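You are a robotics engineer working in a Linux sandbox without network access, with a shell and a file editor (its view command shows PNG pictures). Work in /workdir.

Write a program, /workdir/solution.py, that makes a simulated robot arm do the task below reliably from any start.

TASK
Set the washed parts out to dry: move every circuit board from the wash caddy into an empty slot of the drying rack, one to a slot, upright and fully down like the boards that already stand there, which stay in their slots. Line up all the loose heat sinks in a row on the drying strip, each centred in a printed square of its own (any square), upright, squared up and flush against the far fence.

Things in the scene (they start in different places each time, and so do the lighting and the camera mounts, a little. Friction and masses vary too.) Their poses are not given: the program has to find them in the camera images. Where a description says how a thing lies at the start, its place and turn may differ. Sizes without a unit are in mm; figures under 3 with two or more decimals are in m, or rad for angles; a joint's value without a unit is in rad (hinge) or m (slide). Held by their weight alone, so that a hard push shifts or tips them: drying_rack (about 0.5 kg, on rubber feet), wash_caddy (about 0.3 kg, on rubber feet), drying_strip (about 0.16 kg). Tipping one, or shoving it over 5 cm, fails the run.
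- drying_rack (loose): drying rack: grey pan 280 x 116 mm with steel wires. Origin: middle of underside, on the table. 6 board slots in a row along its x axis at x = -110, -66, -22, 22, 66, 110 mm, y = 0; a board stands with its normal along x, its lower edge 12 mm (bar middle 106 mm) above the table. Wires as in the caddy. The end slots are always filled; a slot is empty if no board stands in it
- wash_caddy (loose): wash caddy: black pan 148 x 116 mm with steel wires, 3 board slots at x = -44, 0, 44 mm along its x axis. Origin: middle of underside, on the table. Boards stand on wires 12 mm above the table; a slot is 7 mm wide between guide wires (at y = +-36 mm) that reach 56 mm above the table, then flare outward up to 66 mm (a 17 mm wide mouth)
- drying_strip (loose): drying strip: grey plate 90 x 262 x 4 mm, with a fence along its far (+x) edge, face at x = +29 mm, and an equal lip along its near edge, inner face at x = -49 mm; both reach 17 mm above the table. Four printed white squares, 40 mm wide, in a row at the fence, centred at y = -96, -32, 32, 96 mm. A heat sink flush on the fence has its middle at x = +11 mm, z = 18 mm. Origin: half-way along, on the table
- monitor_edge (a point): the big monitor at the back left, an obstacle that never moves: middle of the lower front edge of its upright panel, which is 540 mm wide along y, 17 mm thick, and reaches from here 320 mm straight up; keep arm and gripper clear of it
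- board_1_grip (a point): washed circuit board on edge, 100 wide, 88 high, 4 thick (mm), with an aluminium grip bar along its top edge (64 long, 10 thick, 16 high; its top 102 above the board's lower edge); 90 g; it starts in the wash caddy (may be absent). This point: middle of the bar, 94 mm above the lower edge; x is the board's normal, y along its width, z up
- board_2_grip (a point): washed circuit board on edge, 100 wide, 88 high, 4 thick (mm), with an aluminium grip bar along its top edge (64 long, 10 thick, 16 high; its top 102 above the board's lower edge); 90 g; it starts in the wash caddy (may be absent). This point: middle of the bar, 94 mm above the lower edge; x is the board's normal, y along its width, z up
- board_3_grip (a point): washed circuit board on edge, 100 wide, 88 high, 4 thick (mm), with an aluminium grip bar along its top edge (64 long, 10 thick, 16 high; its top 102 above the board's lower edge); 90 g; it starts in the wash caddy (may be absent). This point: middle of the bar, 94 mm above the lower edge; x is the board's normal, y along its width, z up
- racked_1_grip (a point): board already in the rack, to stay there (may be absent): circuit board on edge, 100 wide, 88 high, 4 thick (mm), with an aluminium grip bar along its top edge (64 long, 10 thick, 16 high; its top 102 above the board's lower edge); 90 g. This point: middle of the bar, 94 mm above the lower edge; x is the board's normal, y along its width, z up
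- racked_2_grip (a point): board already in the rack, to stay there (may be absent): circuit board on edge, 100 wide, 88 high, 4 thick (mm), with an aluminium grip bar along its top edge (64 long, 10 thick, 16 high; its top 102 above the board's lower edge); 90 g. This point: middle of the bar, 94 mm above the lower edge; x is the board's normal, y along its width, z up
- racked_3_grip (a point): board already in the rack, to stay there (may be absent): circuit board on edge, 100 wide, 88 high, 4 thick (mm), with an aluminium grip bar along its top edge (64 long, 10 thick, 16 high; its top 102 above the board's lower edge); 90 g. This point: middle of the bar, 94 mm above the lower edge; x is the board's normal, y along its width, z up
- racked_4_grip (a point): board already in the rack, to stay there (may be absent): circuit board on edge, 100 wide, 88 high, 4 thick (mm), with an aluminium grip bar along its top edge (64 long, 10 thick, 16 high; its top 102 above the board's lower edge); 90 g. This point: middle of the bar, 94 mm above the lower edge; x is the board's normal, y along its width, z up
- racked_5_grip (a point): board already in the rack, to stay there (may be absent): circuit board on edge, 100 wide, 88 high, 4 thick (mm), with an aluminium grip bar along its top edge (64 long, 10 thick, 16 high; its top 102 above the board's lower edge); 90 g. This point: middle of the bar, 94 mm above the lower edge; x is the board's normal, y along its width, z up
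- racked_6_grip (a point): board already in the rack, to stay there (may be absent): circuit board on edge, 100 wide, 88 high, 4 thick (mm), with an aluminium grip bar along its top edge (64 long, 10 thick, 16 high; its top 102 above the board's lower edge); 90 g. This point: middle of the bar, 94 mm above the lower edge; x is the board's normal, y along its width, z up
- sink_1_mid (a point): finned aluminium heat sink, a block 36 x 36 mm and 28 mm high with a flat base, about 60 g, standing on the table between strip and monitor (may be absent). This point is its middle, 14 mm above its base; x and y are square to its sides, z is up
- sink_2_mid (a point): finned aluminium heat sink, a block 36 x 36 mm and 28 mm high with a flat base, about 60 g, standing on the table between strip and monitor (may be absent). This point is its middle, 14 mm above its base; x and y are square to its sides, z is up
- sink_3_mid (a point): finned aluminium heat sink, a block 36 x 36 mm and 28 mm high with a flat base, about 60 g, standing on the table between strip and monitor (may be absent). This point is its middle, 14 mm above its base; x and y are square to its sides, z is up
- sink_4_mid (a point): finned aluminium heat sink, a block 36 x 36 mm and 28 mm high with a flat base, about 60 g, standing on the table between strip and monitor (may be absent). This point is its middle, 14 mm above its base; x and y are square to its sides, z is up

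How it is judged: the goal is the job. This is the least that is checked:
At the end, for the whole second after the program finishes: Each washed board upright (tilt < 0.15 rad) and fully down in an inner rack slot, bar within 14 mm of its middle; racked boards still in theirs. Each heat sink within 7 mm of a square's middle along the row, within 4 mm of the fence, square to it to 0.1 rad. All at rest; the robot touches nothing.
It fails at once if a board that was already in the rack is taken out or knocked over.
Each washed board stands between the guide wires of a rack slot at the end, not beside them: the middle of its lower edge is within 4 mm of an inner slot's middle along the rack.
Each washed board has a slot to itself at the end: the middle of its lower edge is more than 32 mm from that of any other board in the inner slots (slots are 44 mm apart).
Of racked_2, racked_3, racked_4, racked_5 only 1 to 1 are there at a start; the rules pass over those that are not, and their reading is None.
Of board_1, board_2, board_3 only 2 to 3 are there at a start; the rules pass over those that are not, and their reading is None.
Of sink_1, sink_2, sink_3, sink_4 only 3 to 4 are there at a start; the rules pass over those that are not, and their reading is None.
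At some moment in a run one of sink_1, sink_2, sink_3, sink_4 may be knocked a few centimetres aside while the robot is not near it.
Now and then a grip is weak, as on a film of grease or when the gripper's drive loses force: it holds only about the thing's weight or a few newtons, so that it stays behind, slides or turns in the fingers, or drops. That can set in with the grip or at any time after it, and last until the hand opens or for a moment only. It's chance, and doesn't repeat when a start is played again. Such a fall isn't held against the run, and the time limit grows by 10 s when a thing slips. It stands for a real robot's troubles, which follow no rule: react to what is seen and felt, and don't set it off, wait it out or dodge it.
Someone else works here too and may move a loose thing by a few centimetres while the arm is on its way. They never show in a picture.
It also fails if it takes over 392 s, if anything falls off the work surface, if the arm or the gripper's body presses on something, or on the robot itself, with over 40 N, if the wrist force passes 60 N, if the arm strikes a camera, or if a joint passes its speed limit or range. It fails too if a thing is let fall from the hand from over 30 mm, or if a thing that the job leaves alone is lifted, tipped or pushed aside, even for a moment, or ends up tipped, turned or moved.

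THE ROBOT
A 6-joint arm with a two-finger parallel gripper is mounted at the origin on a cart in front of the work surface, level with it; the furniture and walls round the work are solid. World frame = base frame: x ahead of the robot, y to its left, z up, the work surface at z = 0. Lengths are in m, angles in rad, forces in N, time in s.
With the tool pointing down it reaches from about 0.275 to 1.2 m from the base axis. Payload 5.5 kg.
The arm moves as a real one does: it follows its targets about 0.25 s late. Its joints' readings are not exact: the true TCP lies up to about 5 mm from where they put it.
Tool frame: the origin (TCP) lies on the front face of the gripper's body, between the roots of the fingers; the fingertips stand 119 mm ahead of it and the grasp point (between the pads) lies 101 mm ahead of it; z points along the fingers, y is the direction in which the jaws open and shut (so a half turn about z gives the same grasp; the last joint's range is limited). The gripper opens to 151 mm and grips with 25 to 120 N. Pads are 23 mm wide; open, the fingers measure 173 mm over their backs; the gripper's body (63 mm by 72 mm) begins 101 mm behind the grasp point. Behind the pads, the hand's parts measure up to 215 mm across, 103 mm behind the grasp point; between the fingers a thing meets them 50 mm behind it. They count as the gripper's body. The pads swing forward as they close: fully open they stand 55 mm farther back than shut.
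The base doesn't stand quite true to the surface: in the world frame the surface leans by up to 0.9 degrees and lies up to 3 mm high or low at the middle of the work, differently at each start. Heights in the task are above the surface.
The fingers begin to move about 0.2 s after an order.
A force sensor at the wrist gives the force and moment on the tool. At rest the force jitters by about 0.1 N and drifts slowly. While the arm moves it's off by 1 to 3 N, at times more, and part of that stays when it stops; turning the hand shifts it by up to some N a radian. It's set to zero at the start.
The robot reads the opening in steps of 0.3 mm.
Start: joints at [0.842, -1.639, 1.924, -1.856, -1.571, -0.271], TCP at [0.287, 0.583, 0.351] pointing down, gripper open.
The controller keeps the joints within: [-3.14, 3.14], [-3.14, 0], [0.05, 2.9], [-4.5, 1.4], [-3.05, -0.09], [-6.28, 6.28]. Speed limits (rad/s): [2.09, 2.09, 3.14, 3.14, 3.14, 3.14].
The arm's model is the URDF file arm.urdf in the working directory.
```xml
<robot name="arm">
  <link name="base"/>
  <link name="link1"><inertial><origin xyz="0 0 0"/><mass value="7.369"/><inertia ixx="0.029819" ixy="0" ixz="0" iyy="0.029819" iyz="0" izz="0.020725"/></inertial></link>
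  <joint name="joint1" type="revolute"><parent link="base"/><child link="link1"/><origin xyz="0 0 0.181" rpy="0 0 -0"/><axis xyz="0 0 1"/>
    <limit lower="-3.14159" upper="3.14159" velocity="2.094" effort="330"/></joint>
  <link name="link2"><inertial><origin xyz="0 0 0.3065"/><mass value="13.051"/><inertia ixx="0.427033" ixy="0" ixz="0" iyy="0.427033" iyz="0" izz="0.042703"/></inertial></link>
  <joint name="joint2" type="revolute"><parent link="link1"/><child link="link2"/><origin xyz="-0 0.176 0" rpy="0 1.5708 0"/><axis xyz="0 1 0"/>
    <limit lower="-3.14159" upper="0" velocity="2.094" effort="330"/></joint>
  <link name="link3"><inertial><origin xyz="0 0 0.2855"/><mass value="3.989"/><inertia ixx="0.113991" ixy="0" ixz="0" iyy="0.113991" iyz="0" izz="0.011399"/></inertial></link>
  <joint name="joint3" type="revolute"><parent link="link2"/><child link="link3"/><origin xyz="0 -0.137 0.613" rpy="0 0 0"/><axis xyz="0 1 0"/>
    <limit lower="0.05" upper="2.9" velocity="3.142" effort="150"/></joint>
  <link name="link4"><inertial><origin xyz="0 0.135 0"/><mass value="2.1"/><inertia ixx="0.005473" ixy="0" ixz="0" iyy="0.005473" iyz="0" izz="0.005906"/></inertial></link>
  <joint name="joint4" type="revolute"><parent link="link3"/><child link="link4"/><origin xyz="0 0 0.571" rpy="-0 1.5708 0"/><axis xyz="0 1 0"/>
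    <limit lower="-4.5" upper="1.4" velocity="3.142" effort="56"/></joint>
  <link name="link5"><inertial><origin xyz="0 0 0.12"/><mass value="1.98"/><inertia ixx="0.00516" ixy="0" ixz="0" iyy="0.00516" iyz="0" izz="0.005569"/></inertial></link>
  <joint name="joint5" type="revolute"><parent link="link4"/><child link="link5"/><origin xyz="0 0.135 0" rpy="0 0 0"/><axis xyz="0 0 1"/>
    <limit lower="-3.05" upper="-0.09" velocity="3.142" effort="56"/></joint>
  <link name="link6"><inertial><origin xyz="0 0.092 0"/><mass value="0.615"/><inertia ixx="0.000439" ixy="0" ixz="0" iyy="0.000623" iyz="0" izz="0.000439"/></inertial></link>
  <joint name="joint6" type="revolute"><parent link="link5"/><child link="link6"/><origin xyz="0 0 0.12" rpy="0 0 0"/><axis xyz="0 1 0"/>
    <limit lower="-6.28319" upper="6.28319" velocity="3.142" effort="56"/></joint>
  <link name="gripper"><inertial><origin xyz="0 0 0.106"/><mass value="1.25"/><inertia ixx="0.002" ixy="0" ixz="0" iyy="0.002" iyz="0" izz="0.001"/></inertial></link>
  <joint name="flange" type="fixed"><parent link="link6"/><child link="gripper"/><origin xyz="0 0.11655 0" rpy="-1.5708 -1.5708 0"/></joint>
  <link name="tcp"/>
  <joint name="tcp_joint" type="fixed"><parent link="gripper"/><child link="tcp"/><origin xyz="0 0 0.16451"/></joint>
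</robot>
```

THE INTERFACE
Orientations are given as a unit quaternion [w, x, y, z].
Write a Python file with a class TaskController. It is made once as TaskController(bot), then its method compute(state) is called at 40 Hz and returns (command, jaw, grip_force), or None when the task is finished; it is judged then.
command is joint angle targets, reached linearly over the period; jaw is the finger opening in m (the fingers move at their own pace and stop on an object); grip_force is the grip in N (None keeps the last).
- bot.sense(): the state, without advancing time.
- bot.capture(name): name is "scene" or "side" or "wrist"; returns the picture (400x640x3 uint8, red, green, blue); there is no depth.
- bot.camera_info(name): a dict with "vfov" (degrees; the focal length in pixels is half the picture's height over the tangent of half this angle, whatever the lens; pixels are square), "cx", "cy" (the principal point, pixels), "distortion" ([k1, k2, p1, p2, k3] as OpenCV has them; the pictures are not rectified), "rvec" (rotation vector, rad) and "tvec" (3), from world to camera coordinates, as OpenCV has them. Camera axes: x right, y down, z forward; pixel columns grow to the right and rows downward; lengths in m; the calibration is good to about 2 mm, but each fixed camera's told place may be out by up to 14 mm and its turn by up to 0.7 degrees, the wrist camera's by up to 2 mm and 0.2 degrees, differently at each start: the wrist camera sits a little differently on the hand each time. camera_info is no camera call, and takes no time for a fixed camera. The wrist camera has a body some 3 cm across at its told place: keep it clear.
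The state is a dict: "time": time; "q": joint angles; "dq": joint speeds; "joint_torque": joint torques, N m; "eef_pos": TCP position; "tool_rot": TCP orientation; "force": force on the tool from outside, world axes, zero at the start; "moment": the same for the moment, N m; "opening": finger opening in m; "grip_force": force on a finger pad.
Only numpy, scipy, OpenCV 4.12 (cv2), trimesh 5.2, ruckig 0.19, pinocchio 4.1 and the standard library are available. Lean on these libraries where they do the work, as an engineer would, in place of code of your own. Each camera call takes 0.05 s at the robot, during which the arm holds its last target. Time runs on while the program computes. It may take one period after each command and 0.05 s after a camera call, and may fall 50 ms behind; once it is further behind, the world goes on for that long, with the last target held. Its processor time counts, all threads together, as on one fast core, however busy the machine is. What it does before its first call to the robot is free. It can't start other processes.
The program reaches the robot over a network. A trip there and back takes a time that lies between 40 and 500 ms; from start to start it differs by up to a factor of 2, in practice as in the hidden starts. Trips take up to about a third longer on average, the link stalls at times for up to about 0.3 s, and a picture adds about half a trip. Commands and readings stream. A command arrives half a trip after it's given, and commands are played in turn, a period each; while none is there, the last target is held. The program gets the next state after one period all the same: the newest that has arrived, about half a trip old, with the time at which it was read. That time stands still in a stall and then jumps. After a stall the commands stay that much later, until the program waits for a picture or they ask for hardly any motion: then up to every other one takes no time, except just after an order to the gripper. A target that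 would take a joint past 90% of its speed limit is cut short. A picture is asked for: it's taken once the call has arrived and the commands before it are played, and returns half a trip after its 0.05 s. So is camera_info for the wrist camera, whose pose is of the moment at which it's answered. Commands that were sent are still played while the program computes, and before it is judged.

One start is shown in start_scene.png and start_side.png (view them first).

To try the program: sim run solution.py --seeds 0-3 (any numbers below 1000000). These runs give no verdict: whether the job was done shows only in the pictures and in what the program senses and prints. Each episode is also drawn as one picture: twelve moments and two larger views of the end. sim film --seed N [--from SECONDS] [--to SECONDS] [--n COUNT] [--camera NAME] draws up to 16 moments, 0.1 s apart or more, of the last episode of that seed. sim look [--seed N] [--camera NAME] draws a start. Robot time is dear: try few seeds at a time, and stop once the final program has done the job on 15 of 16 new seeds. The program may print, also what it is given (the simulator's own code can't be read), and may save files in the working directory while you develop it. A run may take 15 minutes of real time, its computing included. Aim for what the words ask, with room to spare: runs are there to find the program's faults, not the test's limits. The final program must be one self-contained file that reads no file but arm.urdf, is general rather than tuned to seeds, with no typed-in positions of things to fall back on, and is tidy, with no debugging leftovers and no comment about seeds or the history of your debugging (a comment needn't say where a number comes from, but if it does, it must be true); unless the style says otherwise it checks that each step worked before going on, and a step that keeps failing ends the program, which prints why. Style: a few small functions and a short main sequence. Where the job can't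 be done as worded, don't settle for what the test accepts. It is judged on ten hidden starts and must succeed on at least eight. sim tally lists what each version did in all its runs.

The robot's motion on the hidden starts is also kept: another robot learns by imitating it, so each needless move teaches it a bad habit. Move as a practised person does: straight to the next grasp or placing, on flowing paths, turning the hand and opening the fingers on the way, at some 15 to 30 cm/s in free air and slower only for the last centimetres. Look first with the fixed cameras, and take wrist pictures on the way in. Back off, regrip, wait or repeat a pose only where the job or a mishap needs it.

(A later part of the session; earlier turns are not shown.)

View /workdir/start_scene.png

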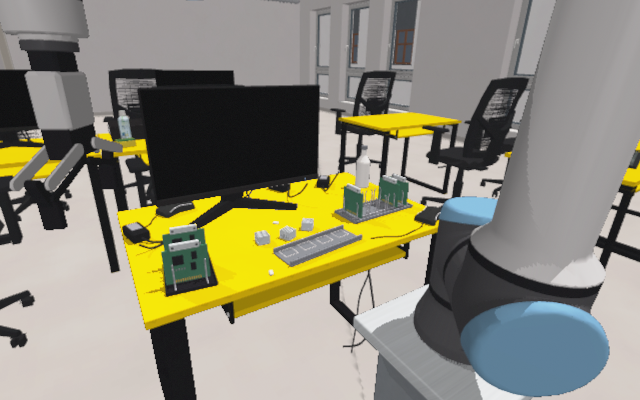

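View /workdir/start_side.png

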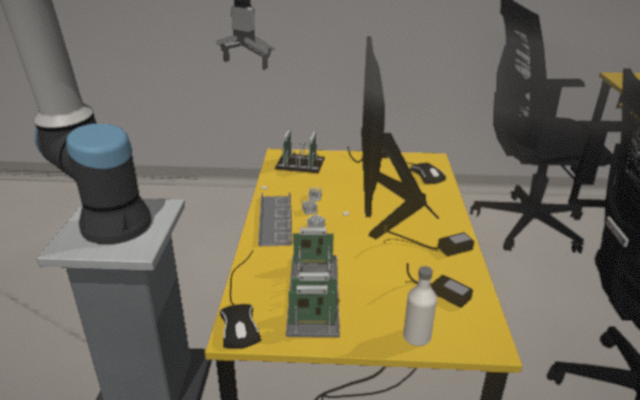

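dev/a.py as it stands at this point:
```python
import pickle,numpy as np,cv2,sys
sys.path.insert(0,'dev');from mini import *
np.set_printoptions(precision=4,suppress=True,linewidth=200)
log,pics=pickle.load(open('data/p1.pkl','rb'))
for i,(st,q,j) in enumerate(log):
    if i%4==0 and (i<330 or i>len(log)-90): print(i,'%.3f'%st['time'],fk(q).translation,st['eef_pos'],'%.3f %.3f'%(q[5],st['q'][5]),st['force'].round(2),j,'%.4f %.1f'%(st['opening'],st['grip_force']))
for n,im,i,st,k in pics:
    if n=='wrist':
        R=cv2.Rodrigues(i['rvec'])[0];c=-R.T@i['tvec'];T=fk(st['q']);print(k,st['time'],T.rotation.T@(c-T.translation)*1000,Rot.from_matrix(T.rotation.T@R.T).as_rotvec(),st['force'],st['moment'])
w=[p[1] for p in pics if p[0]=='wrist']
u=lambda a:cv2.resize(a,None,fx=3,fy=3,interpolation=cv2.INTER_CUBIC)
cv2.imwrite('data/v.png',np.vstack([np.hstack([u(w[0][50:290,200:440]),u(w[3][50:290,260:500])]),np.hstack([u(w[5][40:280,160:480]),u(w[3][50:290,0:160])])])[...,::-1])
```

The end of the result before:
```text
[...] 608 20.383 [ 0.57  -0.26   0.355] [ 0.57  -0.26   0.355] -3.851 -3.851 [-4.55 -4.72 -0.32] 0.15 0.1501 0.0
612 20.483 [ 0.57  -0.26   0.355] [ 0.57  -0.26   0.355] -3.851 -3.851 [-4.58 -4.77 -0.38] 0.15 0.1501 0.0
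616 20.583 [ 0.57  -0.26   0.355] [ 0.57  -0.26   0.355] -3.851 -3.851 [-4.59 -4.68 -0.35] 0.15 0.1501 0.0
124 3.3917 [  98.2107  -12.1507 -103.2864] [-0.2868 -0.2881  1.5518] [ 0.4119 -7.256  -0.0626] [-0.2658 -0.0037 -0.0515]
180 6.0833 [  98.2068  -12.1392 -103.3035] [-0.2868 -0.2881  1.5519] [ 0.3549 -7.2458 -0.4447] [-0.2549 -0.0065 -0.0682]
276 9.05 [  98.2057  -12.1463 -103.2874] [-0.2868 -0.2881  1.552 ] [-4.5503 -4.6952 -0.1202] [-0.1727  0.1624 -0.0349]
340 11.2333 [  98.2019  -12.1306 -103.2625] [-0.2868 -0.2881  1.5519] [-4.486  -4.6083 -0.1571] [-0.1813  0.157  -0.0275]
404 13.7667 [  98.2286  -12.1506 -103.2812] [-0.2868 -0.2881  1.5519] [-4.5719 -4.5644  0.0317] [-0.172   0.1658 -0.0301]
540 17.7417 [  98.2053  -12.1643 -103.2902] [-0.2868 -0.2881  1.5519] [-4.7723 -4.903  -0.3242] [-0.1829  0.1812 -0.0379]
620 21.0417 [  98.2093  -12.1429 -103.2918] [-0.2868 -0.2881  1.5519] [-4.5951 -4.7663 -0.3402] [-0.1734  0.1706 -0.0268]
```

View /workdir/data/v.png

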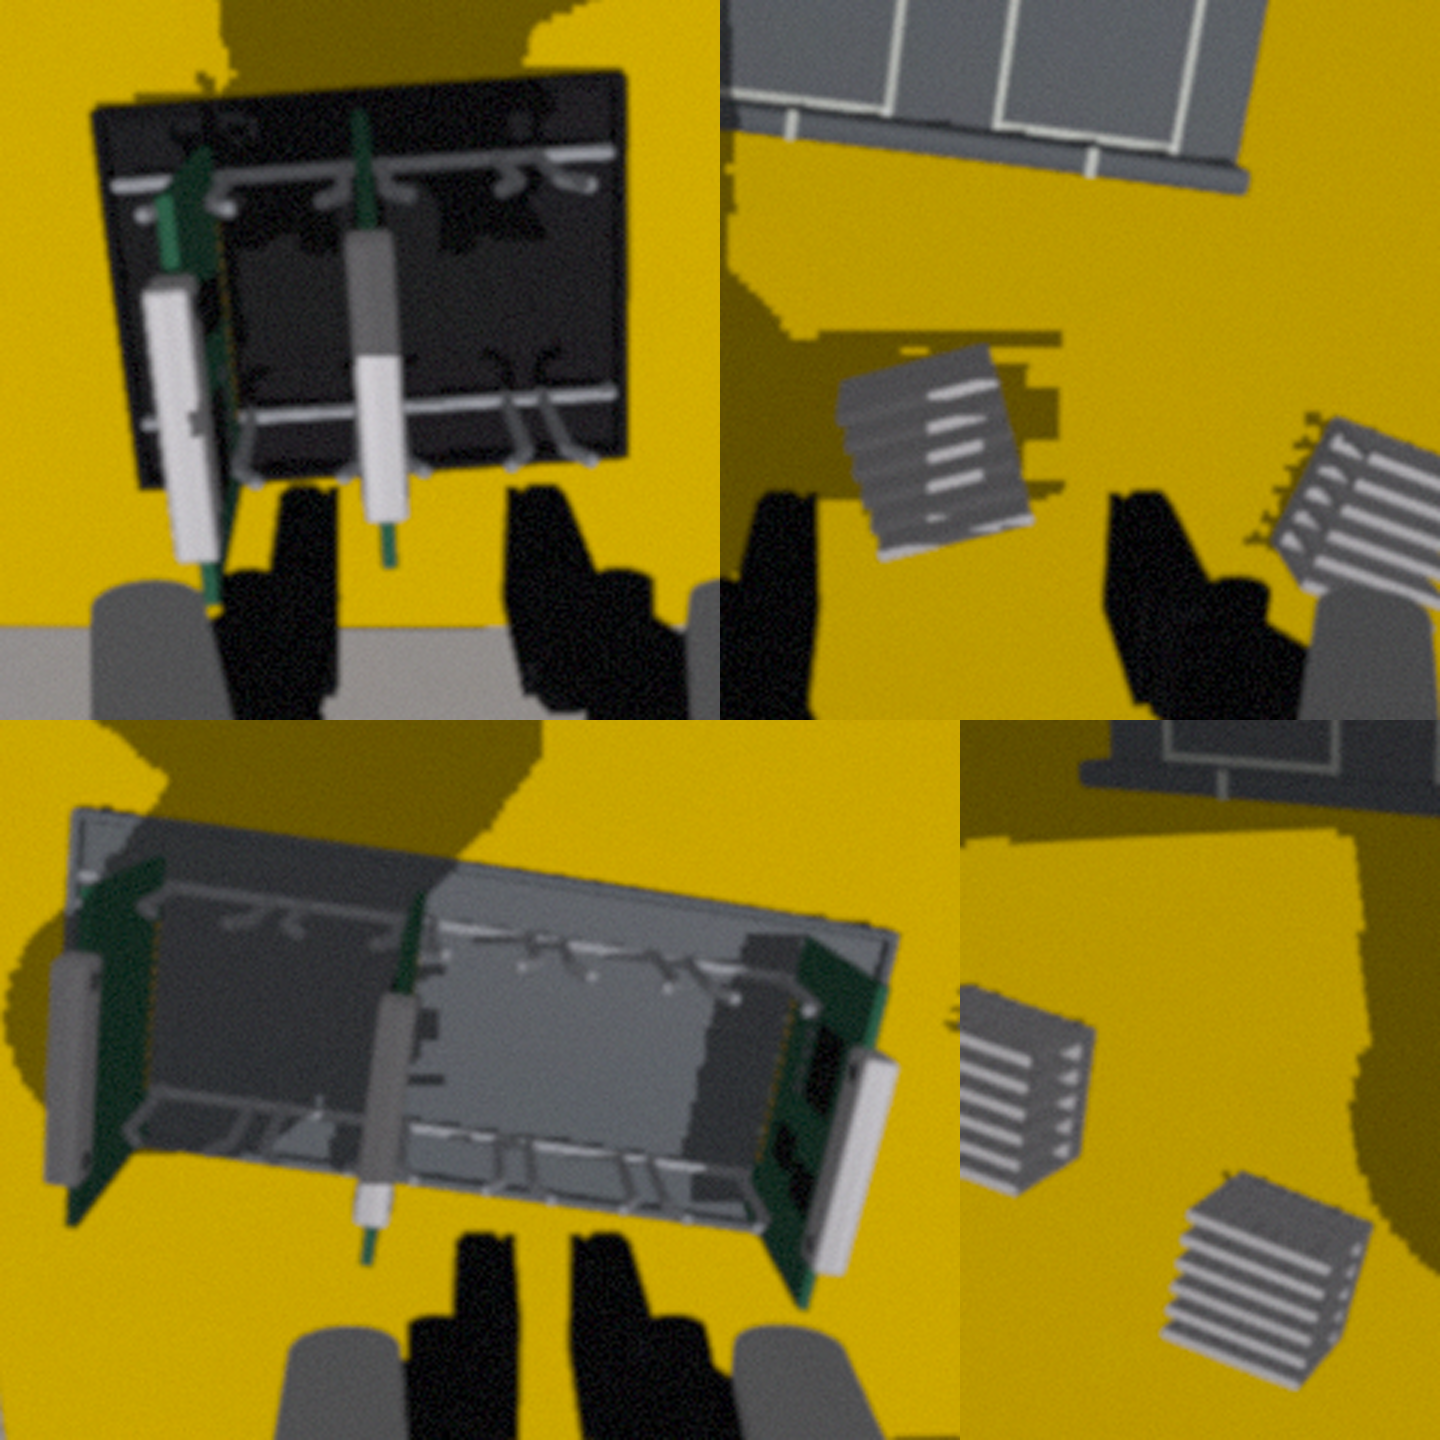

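```bash
cd /workdir; cat > dev/lag.py <<'E'
import pickle,numpy as np
from scipy import signal,optimize
log,pics=pickle.load(open('data/p1.pkl','rb'))
for a,b,j in[(0,124,5),(0,124,0),(180,276,0),(276,340,1),(404,540,0)]:
    t=np.array([l[0]['time'] for l in log[a:b]]);q=np.array([l[0]['q'][j] for l in log[a:b]]);c=np.array([l[1][j] for l in log[a:b]])
    k=np.arange(b-a)*.025;off=np.median((t-k)[12:]);tt=np.arange(0,5,.002);u=np.interp(tt,k+.025,c-c[0])
    def f(p):
        _,y,_=signal.lsim(([1],[abs(p[2]),abs(p[1]),1]),u,tt);return np.interp(t-off-p[0],tt,y)+c[0]-q
    r=optimize.least_squares(f,[.35,.12,.002]);print(j,r.x.round(4),np.abs(r.fun).max())
E
python dev/lag.py
cat > dev/a.py <<'E'
import pickle,numpy as np,cv2
log,pics=pickle.load(open('data/p1.pkl','rb'))
w=[p[1] for p in pics if p[0]=='wrist']
u=lambda a:cv2.resize(a,None,fx=8,fy=8,interpolation=cv2.INTER_CUBIC)
cv2.imwrite('data/v.png',np.vstack([np.hstack([u(w[3][190:280,60:150]),u(w[3][180:270,435:525])]),np.hstack([u(w[2][110:200,20:110]),u(w[4][100:190,470:560])])])[...,::-1])
print(w[4][140,150:156],w[4][140,400:404],w[3][200,305:310], w[3][210,85:90]);print(w[0][150,402:415]);print(w[4][110:128,450])
E
python dev/a.py
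```

View /workdir/data/v.png

```text
5 [0.183  0.2865 0.0318] 0.01923750395849444
0 [0.1836 0.2858 0.0319] 0.0017795881111435374
0 [0.2923 0.1761 0.0072] 3.0858570733205415e-05
1 [0.3175 0.1756 0.0073] 0.00012278793647069186
0 [0.3486 0.1189 0.    ] 0.004779858562861783
[[51 54 59]
 [49 50 56]
 [52 50 57]
 [53 55 57]
 [57 58 63]
 [52 56 58]] [[106 106 115]
 [105 109 117]
 [106 111 117]
 [104 109 115]] [[79 76 78]
 [78 77 81]
 [82 80 81]
 [82 79 82]
 [73 74 75]] [[81 82 84]
 [79 80 82]
 [84 83 83]
 [84 82 82]
 [85 83 85]]
[[ 27  31  28]
 [ 30  25  31]
 [ 20  19  19]
 [ 22  17  22]
 [ 23  24  28]
 [ 28  26  25]
 [ 68  60  22]
 [130 108   0]
 [181 146   0]
 [205 167   0]
 [207 171   0]
 [206 168   0]
 [209 173   0]]
[[221 185   0]
 [222 185   0]
 [222 185   0]
 [224 188   0]
 [223 185   0]
 [223 184   0]
 [223 185   0]
 [224 184   0]
 [203 168   0]
 [156 130  30]
 [ 89  80  54]
 [ 67  68  68]
 [ 77  78  84]
 [ 87  90  97]
 [103 107 112]
 [105 108 114]
 [105 109 116]
 [105 109 114]]
```

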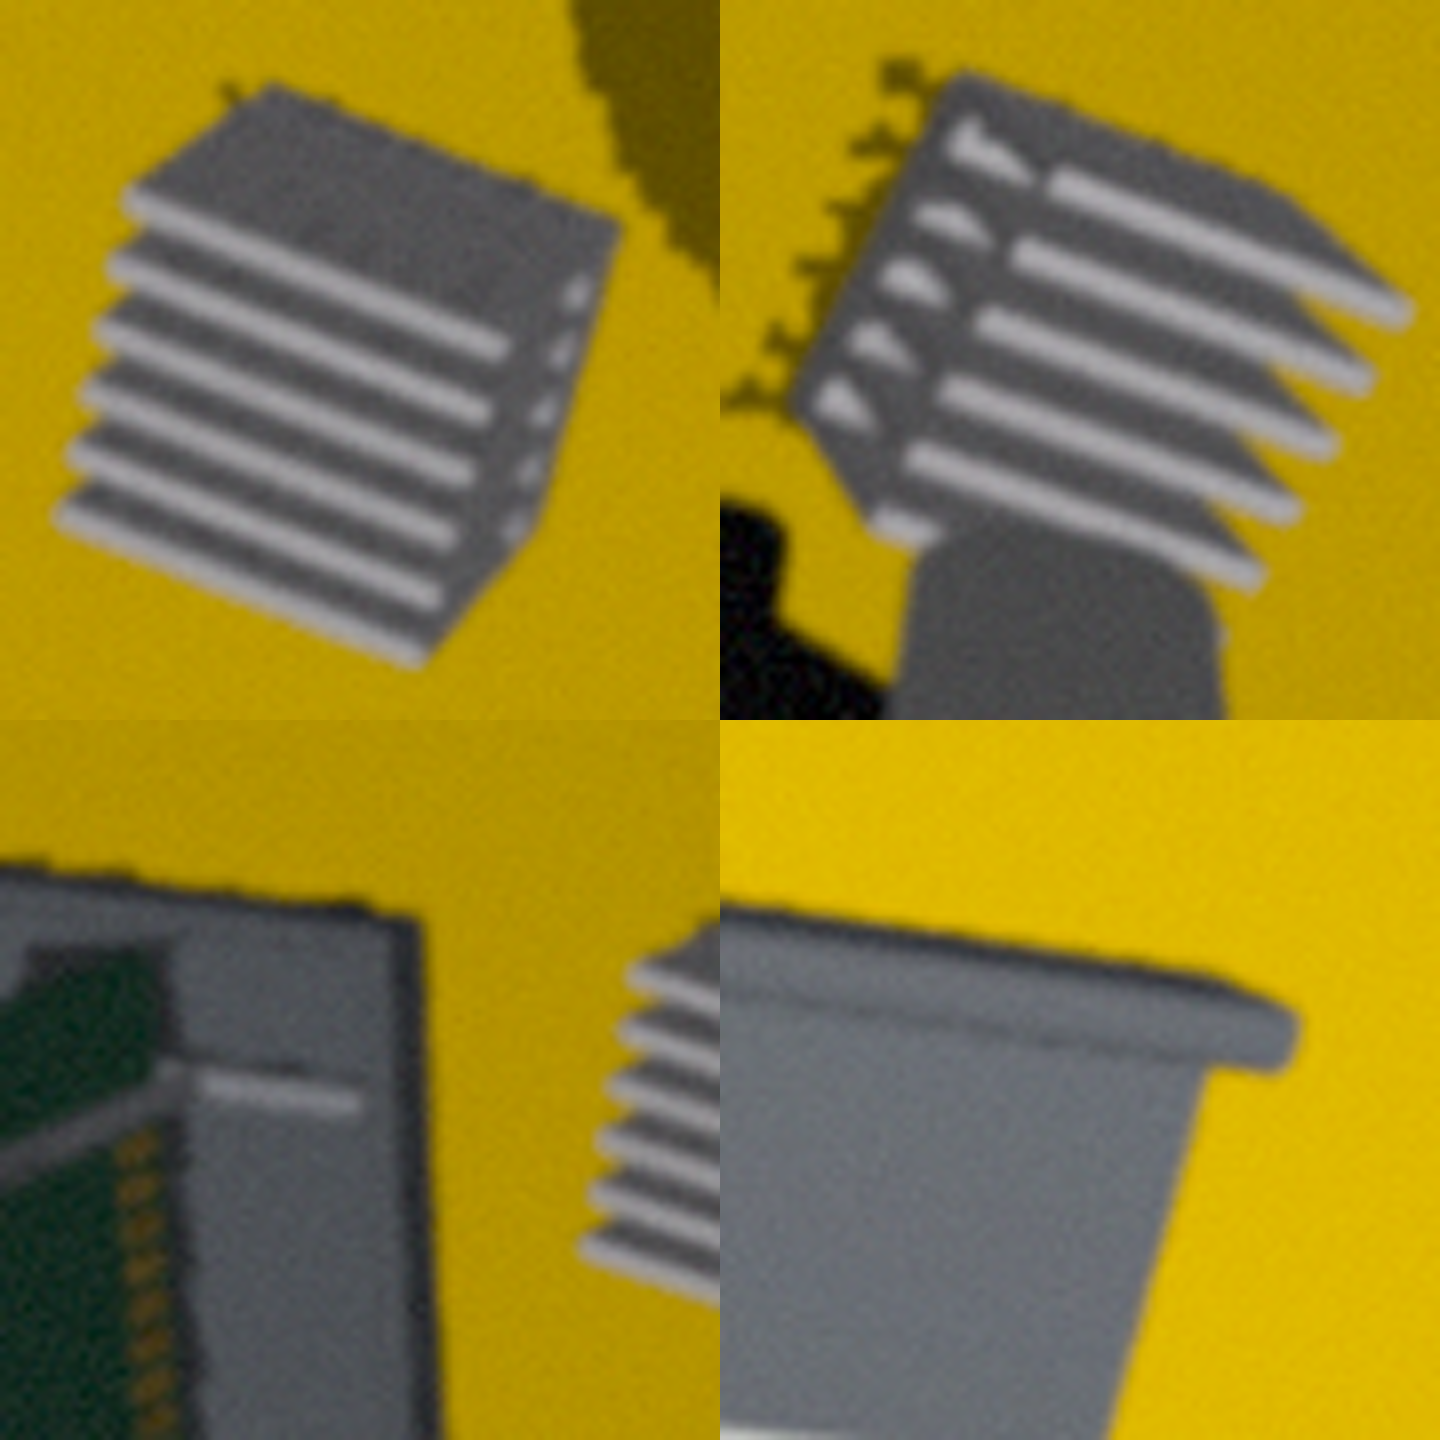

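```bash
cd /workdir; mkdir -p src; cat > src/a_geom.py <<'E'
"""Set the washed parts out to dry: boards from caddy to rack, heat sinks onto the strip.

Things are modelled as sets of boxes whose edges are fitted to the pictures.  The
scene camera gives rough places; one wrist picture on the way in to each grasp or
placing gives the exact one.  Poses are 4 x 4 matrices, lengths are in metres.
"""
import itertools
from collections import namedtuple

import cv2
import numpy as np
import pinocchio as pin
from scipy.ndimage import uniform_filter1d
from scipy.spatial.transform import Rotation

cv2.setNumThreads(1)
MM = 1e-3
DT = 1 / 40


class Failure(Exception):
    """A step cannot be completed; the message says why."""


# ------------------------------------------------------------------ poses and shapes

def pose(x=0.0, y=0.0, z=0.0, rx=0.0, ry=0.0, rz=0.0):
    """A pose from a position and a rotation vector."""
    T = np.eye(4)
    T[:3, :3], T[:3, 3] = pin.exp3(np.array([rx, ry, rz], float)), (x, y, z)
    return T


def inv(T):
    return np.linalg.inv(T)


def apply(T, points):
    return np.asarray(points) @ T[:3, :3].T + T[:3, 3]


def offset(A, B):
    """Position and rotation vector of B in the frame of A."""
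    D = inv(A) @ B
    return np.r_[D[:3, 3], pin.log3(D[:3, :3])]


def shifted(T, x=0.0, y=0.0, z=0.0):
    """T moved along the world axes."""
    return pose(x, y, z) @ T


def heading(T):
    return np.arctan2(T[1, 0], T[0, 0])


def apart(A, B):
    """Horizontal distance between two poses."""
    return np.linalg.norm(A[:2, 3] - B[:2, 3])


TABLE, PCB, BLACK, GREY, METAL, WHITE, HAND = range(7)
Box = namedtuple("Box", "pose half material")


def box(material, xs, ys, zs):
    """A box from its extents in millimetres."""
    limits = np.sort([xs, ys, zs]) * MM
    return Box(pose(*limits.mean(1)), np.diff(limits)[:, 0] / 2, material)


def placed(shape, T):
    return [b._replace(pose=T @ b.pose) for b in shape]


BOARD = [box(METAL, (-5, 5), (-32, 32), (-8, 8)),           # origin: middle of the bar
         box(PCB, (-2, 2), (-50, 50), (-94, -6))]
SINK = [box(METAL, (-18, 18), (-18, 18), (-14, -8))] + [    # origin: its middle
    box(METAL, (-18, 18), (y - 1.25, y + 1.25), (-14, 14)) for y in np.linspace(-16.75, 16.75, 6)]
SINK_BLOCK = [box(METAL, (-18, 18), (-18, 18), (-14, 14))]
CADDY = [box(BLACK, (-74, 74), (-58, 58), (0, 6))]
RACK = [box(GREY, (-140, 140), (-58, 58), (0, 6))]
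STRIP = [box(GREY, xs, (-131, 131), (0, top))
         for xs, top in (((-49, 29), 4), ((29, 35), 17), ((-55, -49), 17))]
CADDY_SLOTS = [pose(x * MM, 0, 0.106) for x in (-44, 0, 44)]
RACK_SLOTS = [pose(x * MM, 0, 0.106) for x in (-110, -66, -22, 22, 66, 110)]
SQUARES = [pose(0.011, y * MM, 0.018) for y in (-96, -32, 32, 96)]
GRASP = 0.101       # from the TCP to the middle of the shut pads
TIP = 0.018         # from there to the fingertips


def pad_retreat(opening):
    """How far the pads stand behind their shut place; they swing on 80 mm links."""
    return 0.08 - np.sqrt(0.08 ** 2 - (opening / 2) ** 2)


def hand_shape(opening):
    """Boxes round the pads, knuckles and links, in the tool frame."""
    w, back = opening / 2 / MM, pad_retreat(opening) / MM
    return [box(HAND, (-half, half), (side * inner, side * outer), (top - back, bottom - back))
            for side in (1, -1) for half, inner, outer, top, bottom in
            ((12, w, w + 13, 83, 119), (12, w, w + 22, 58, 90), (18, w + 3, w + 38, 30, 70),
             (18, 7, w + 36, -10, 45))]
E
cat > src/b_vision.py <<'E'


# ------------------------------------------------------------------ pictures

YELLOW, GREEN, LIGHT = range(3)
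Edges = namedtuple("Edges", "points pixels normals channel sign")


class View:
    """A rectified picture with its camera's pose and its colour channels.

    `linear` locates an edge without bias; `kind` is nearly blind to shadows and
    tells which edge is the right one.
    """

    def __init__(self, picture, info, camera, hand=()):
        self.camera, self.to_camera, self.hand = camera, inv(camera), list(hand)
        self.focal = picture.shape[0] / 2 / np.tan(np.radians(info["vfov"]) / 2)
        self.centre = np.array([info["cx"], info["cy"]])
        K = np.array([[self.focal, 0, info["cx"]], [0, self.focal, info["cy"]], [0, 0, 1]])
        maps = cv2.initUndistortRectifyMap(K, np.asarray(info["distortion"], float), None, K,
                                           picture.shape[1::-1], cv2.CV_32FC1)
        self.rgb = cv2.remap(picture.astype(np.float32), *maps, cv2.INTER_LINEAR,
                             borderMode=cv2.BORDER_REPLICATE)
        r, g, b = cv2.split(cv2.GaussianBlur(self.rgb, (3, 3), 0.6))
        self.linear = cv2.merge([(r + g) / 2 - b, g - r, b])
        self.kind = cv2.merge([np.clip(((np.minimum(r, g) - b) / (r + 20) - 0.25) / 0.3, 0, 1),
                               np.clip(((g - r) / (g + 20) - 0.08) / 0.18, 0, 1),
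                               np.log(b + 20) / 0.6])

    def project(self, points):
        p = apply(self.to_camera, points)
        return p[..., :2] / np.maximum(p[..., 2:], 0.01) * self.focal + self.centre

    def rays(self, pixels):
        flat = (pixels - self.centre) / self.focal
        return np.c_[flat, np.ones(len(flat))] @ self.camera[:3, :3].T

    def contains(self, pixels, margin=4):
        return np.all((pixels > margin) & (pixels < np.array(self.rgb.shape[1::-1]) - 1 - margin), -1)

    def mask(self, boxes):
        """The pixels that the boxes cover."""
        out = np.zeros(self.rgb.shape[:2], np.uint8)
        for b in boxes:
            corners = self.project(apply(b.pose, CORNERS * b.half))
            cv2.fillConvexPoly(out, cv2.convexHull(np.round(corners).astype(np.int32)), 1)
        return out


CORNERS = np.array(list(itertools.product((-1, 1), repeat=3)), float)
BOX_EDGES = np.array([(i, j) for i, j in itertools.combinations(range(8), 2)
                      if np.abs(CORNERS[i] - CORNERS[j]).sum() == 2])


def sample(image, pixels):
    """Bilinear values at a two-dimensional array of pixels."""
    return cv2.remap(image, pixels.astype(np.float32), None, cv2.INTER_LINEAR)


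def cast(view, pixels, boxes):
    """For each pixel: which box it shows (-1: none), how deep, and whether a face that looks up."""
    frames, half = np.array([b.pose for b in boxes]), np.array([b.half for b in boxes])
    axes = frames[:, :3, :3].transpose(0, 2, 1)
    eye = axes @ (view.camera[:3, 3] - frames[:, :3, 3])[..., None]
    rays = (axes @ view.rays(pixels).T + 1e-12).astype(np.float32)
    middle, span = -eye.astype(np.float32) / rays, half[..., None].astype(np.float32) / np.abs(rays)
    enter = middle - span
    depth = enter.max(1)
    depth[(depth > (middle + span).min(1)) | (depth < 0)] = np.inf
    first, n = depth.argmin(0), np.arange(len(pixels))
    up = np.abs(axes[first, enter[first, :, n].argmax(1), 2]) > 0.7
    return np.where(np.isfinite(depth[first, n]), first, -1), depth[first, n], up


def visible_edges(view, boxes, others=(), spacing=4.0):
    """Points on the edges of `boxes` that show, with the contrast to expect across each."""
    corners = np.array([apply(b.pose, CORNERS * b.half) for b in boxes])
    ends = corners[:, BOX_EDGES].reshape(-1, 2, 3)
    along = np.diff(view.project(ends), axis=1)[:, 0]
    length = np.linalg.norm(along, axis=1) + 1e-9
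    count = np.minimum(length / spacing, 60).astype(int)
    edge = np.repeat(np.arange(len(ends)), count)
    share = (np.arange(len(edge)) - (count.cumsum() - count)[edge] + 0.5) / count[edge]
    points = ends[edge, 0] + share[:, None] * (ends[edge, 1] - ends[edge, 0])
    normals = (along[:, ::-1] * (1, -1) / length[:, None])[edge]
    pixels = view.project(points)
    scene = [*boxes, *others, *view.hand]
    hit, depth, up = (a.reshape(2, -1) for a in
                      cast(view, np.vstack([pixels + 0.4 * normals, pixels - 0.4 * normals]), scene))
    material = np.array([b.material for b in scene] + [TABLE])[hit]
    in_front = np.abs(depth.min(0) - apply(view.to_camera, points)[:, 2]) < 0.004
    keep = in_front & view.contains(pixels) & (material != HAND).all(0)
    channel = np.select([(material == PCB).any(0), (material == TABLE).any(0)], [GREEN, YELLOW], LIGHT)
    level = np.choose(channel, [material == TABLE, material == PCB, 0.7 * material + up])
    sign = np.sign(level[0] - level[1])
    keep &= sign != 0
    return Edges(*(a[keep] for a in (points, pixels, normals, channel, sign)))


def match_edges(view, edges, reach):
    """Look along each edge's normal for its contrast: distance in pixels, and strength 0..1."""
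    steps = np.arange(-reach - 3, reach + 3.01, 0.5)
    lines = edges.pixels[:, None] + steps[:, None] * edges.normals[:, None]
    n = np.arange(len(lines))

    def slope(image, span):
        profile = sample(image, lines)[n, :, edges.channel] * edges.sign[:, None]
        return np.roll(profile, -span, 1) - np.roll(profile, span, 1)

    contrast = slope(view.kind, 3)
    best = (contrast * np.exp(-0.5 * (steps / reach) ** 2) * (np.abs(steps) <= reach)).argmax(1)
    sharp = slope(view.linear, 1) * (np.abs(steps - steps[best, None]) <= 2)
    weight = np.maximum(sharp - 0.4 * sharp.max(1, keepdims=True), 0) + 1e-9
    return weight @ steps / weight.sum(1), np.clip((contrast[n, best] - 0.1) / 0.5, 0, 1)


def fit(view, shape, start, sigma, others=(), reaches=(7, 4, 2, 2), prior=None):
    """Fit a shape's edges to a picture; return its pose and the share of edges that match.

    `sigma` says how far the pose may depart from `prior` in each of its six freedoms.
    """
    T, prior = start, start if prior is None else prior
    stiffness = np.diag(1 / np.square(sigma))
    for reach in reaches:
        edges = visible_edges(view, placed(shape, T), others)
        if len(edges.points) < 12:
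            return T, 0.0
        distance, strength = match_edges(view, edges, reach)
        local = apply(inv(T), edges.points)
        pull = np.stack([((view.project(edges.points + 1e-5 * axis) - edges.pixels)
                          * edges.normals).sum(1) / 1e-5 for axis in T[:3, :3].T], 1)
        J, step, error = np.c_[pull, np.cross(local, pull)], np.zeros(6), offset(prior, T)
        for _ in range(4):
            weight = strength / (1 + ((distance - J @ step) / (0.3 * reach)) ** 2) ** 2
            step = np.linalg.solve(J.T * weight @ J + stiffness,
                                   J.T * weight @ distance - stiffness @ error)
        T = T @ pose(*step)
    return T, np.mean(np.sqrt(strength) * (np.abs(distance - J @ step) < 1.2))


def search(view, shape, guesses, radius, step, others=()):
    """The best match of a shape's outline among the guesses, each slid over a horizontal grid."""
    line = np.arange(-radius, radius + step / 2, step)
    slides = np.array([(x, y, 0) for x in line for y in line])
    blur = max(1.0, 0.6 * step * view.focal / np.linalg.norm(guesses[0][:3, 3] - view.camera[:3, 3]))
    smooth = cv2.GaussianBlur(view.kind, (0, 0), blur)
    gx, gy = (cv2.Sobel(smooth, -1, *d, scale=2.5 * blur / 8) for d in ((1, 0), (0, 1)))
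    results = []
    for T in guesses:
        edges = visible_edges(view, placed(shape, T), others, spacing=max(4.0, 2.5 * blur))
        if len(edges.points) < 8:
            continue
        pixels = view.project(edges.points + slides[:, None])
        n, toward = np.arange(len(edges.points)), edges.normals * edges.sign[:, None]
        score = (sample(gx, pixels)[:, n, edges.channel] * toward[:, 0]
                 + sample(gy, pixels)[:, n, edges.channel] * toward[:, 1]).clip(-0.5, 1).mean(1)
        results.append((score.max(), shifted(T, *slides[score.argmax()])))
    return max(results, key=lambda r: r[0], default=(0.0, guesses[0]))[::-1]


def turns(T, limit, step):
    return [T @ pose(rz=a) for a in np.arange(-limit, limit + step / 2, step)]
E
cat > dev/tools.py <<'E'
import pickle,time,glob,sys
np.set_printoptions(precision=4,suppress=True,linewidth=200)
def camof(i): return inv(pose(*i['tvec'],*i['rvec']))
def draw(view,boxes,others=(),k=2,im=None,col=None):
    if im is None: im=cv2.resize(view.rgb,None,fx=k,fy=k,interpolation=cv2.INTER_CUBIC).clip(0,255).astype('u1')
    if not boxes: return im
    e=visible_edges(view,boxes,others)
    for p,c in zip(e.pixels,e.channel):
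        cv2.circle(im,tuple(np.round(((p+.5)*k-.5)*8).astype(int)),8,col or [(255,0,0),(255,0,255),(0,255,255)][c],-1,cv2.LINE_AA,3)
    return im
def show(ims,n=2,name='data/v.png'):
    ims=list(ims)
    while len(ims)%n: ims.append(ims[0]*0)
    cv2.imwrite(name,np.vstack([np.hstack(ims[i:i+n]) for i in range(0,len(ims),n)])[...,::-1])
def pv(T): return np.r_[T[:3,3]*1000,Rotation.from_matrix(T[:3,:3]).as_euler('xyz')].round(3)
E
cat > dev/t1.py <<'E'
for f in ['src/a_geom.py','src/b_vision.py','dev/tools.py']: exec(open(f).read())
log,pics=pickle.load(open('data/p1.pkl','rb'))
V=[]
for n,im,i,st,k in pics:
    if n=='wrist':
        T=np.eye(4);T[:3,:3]=Rotation.from_quat(st['tool_rot'],scalar_first=True).as_matrix();T[:3,3]=st['eef_pos']
        V.append(View(im,i,camof(i),placed(hand_shape(st['opening']),T)))
S=[.03,.03,.01,.02,.02,.2];ims=[]
def full(sh,sl):return sh+[b for s in sl for b in placed(BOARD,s)]
for vi,name,g in [(0,'c',pose(.475,.43)),(1,'c',pose(.475,.43)),(2,'s',pose(.47,.11)),(3,'s',pose(.47,.11)),(4,'s',pose(.47,.11)),(5,'r',pose(.57,-.26,rz=1.57)),(6,'r',pose(.57,-.26,rz=1.57))]:
    v=V[vi];sh={'c':full(CADDY,CADDY_SLOTS[1:]),'s':STRIP,'r':full(RACK,[RACK_SLOTS[i] for i in (0,2,5)])}[name]
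    t=time.process_time();T,sc=search(v,sh,turns(g,.24,.08),.06,.008);t1=time.process_time()
    T,q=fit(v,sh,T,S);print(name,sc,q,pv(T),t1-t,time.process_time()-t1)
    im=draw(v,placed(sh,T))
    if vi in(2,3,4,5):
      for g in [(.6,.27),(.58,.16),(.6,0),(.56,-.06)]:
        t=time.process_time();T,sc=search(v,SINK_BLOCK,turns(pose(*g,.014),.7,.2),.03,.004)
        T,q=max([fit(v,SINK,T@pose(rz=a),S) for a in (0,np.pi/2)],key=lambda r:r[1]);print('   ',sc,q,pv(T),time.process_time()-t)
        if q>0:draw(v,placed(SINK,T),im=im)
    im[cv2.resize(v.mask(v.hand),None,fx=2,fy=2)>0,2]+=60
    ims.append(im)
show([ims[i] for i in (0,2,4,5)])
E
python dev/t1.py
```

View /workdir/data/v.png

```text
c 0.5810750745361802 0.658133961394065 [485.796 420.623   6.048   0.027  -0.028   0.068] 0.03085094399999999 0.00718310600000005
c 0.6321983732606418 0.7457284339690565 [486.076 420.364   6.308   0.028  -0.027   0.067] 0.021681507000000044 0.006109923999999989
s 0.392302775787044 0.3601120582172842 [479.602  96.096   3.886   0.002  -0.002  -0.09 ] 0.019346854999999996 0.007537614000000081
    0.7240902937927474 0.9142154710038827 [605.251 263.305  15.769  -0.011   0.003   1.21 ] 0.018488115000000027
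    0.7916635736626361 1.0 [584.558 154.183  21.581   0.006   0.001   1.842] 0.017773422999999955
    0.6508274810187624 0.7472187327637454 [613.24  -12.736  20.58   -0.009  -0.005   1.162] 0.01714936300000014
    0.6186767044363142 0.9593464642036791 [564.475 -78.727  16.834  -0.009   0.      1.225] 0.017363604000000032
s 0.3606769873888696 0.2699768754774132 [480.007  96.65    2.803   0.001  -0.     -0.156] 0.020275704999999977 0.006125806000000011
    0.6440460765738177 0.9375617067661771 [605.164 264.221  17.145  -0.009   0.004   1.209] 0.01958324499999997
    0.6913543086134781 0.6298918451813638 [585.825 156.1    18.692  -0.005   0.002   1.84 ] 0.018985305000000174
    0.6336682082164592 0.9620454424931886 [614.944 -13.395  17.313  -0.017   0.004   1.161] 0.02021649499999989
    0.39664393411155413 0.16963390409882534 [558.89  -66.806   9.956   0.003   0.      1.237] 0.01888694499999999
s 0.5522421008813707 0.6631647551055235 [475.515  97.847   3.998  -0.013  -0.048  -0.128] 0.026331370000000076 0.006906904999999908
    0.7852925605482072 0.0 [606.  264.   14.    0.    0.   -0.3] 0.009440125999999882
    0.0 0.0 [580.  160.   14.    0.    0.   -0.7] 0.0069886760000001935
    0.0 0.0 [600.    0.   14.    0.    0.   -0.7] 0.007076375000000024
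    0.7556534462554397 0.9784833683576899 [564.82  -77.555  16.942  -0.019   0.005   1.22 ] 0.020497246000000136
r 0.5733297742272665 0.6550236574873239 [ 574.774 -275.94     1.011   -0.023   -0.002    1.421] 0.02261338700000004 0.007374715999999948
    0.0 0.0 [600.  270.   14.    0.    0.   -0.7] 0.00605832499999992
    0.0 0.0 [580.  160.   14.    0.    0.   -0.7] 0.005865765000000023
    0.5226950822332714 0.8045031018484452 [609.615 -17.433  23.025  -0.004  -0.002   1.172] 0.017466422999999898
    0.6501141303208953 0.6969010989925404 [560.725 -80.46   22.833  -0.002  -0.002   1.232] 0.016892453000000085
r 0.5897073795245767 0.6473590022683375 [ 574.783 -275.83     0.872   -0.022   -0.002    1.421] 0.02556029999999998 0.007941615999999874
```

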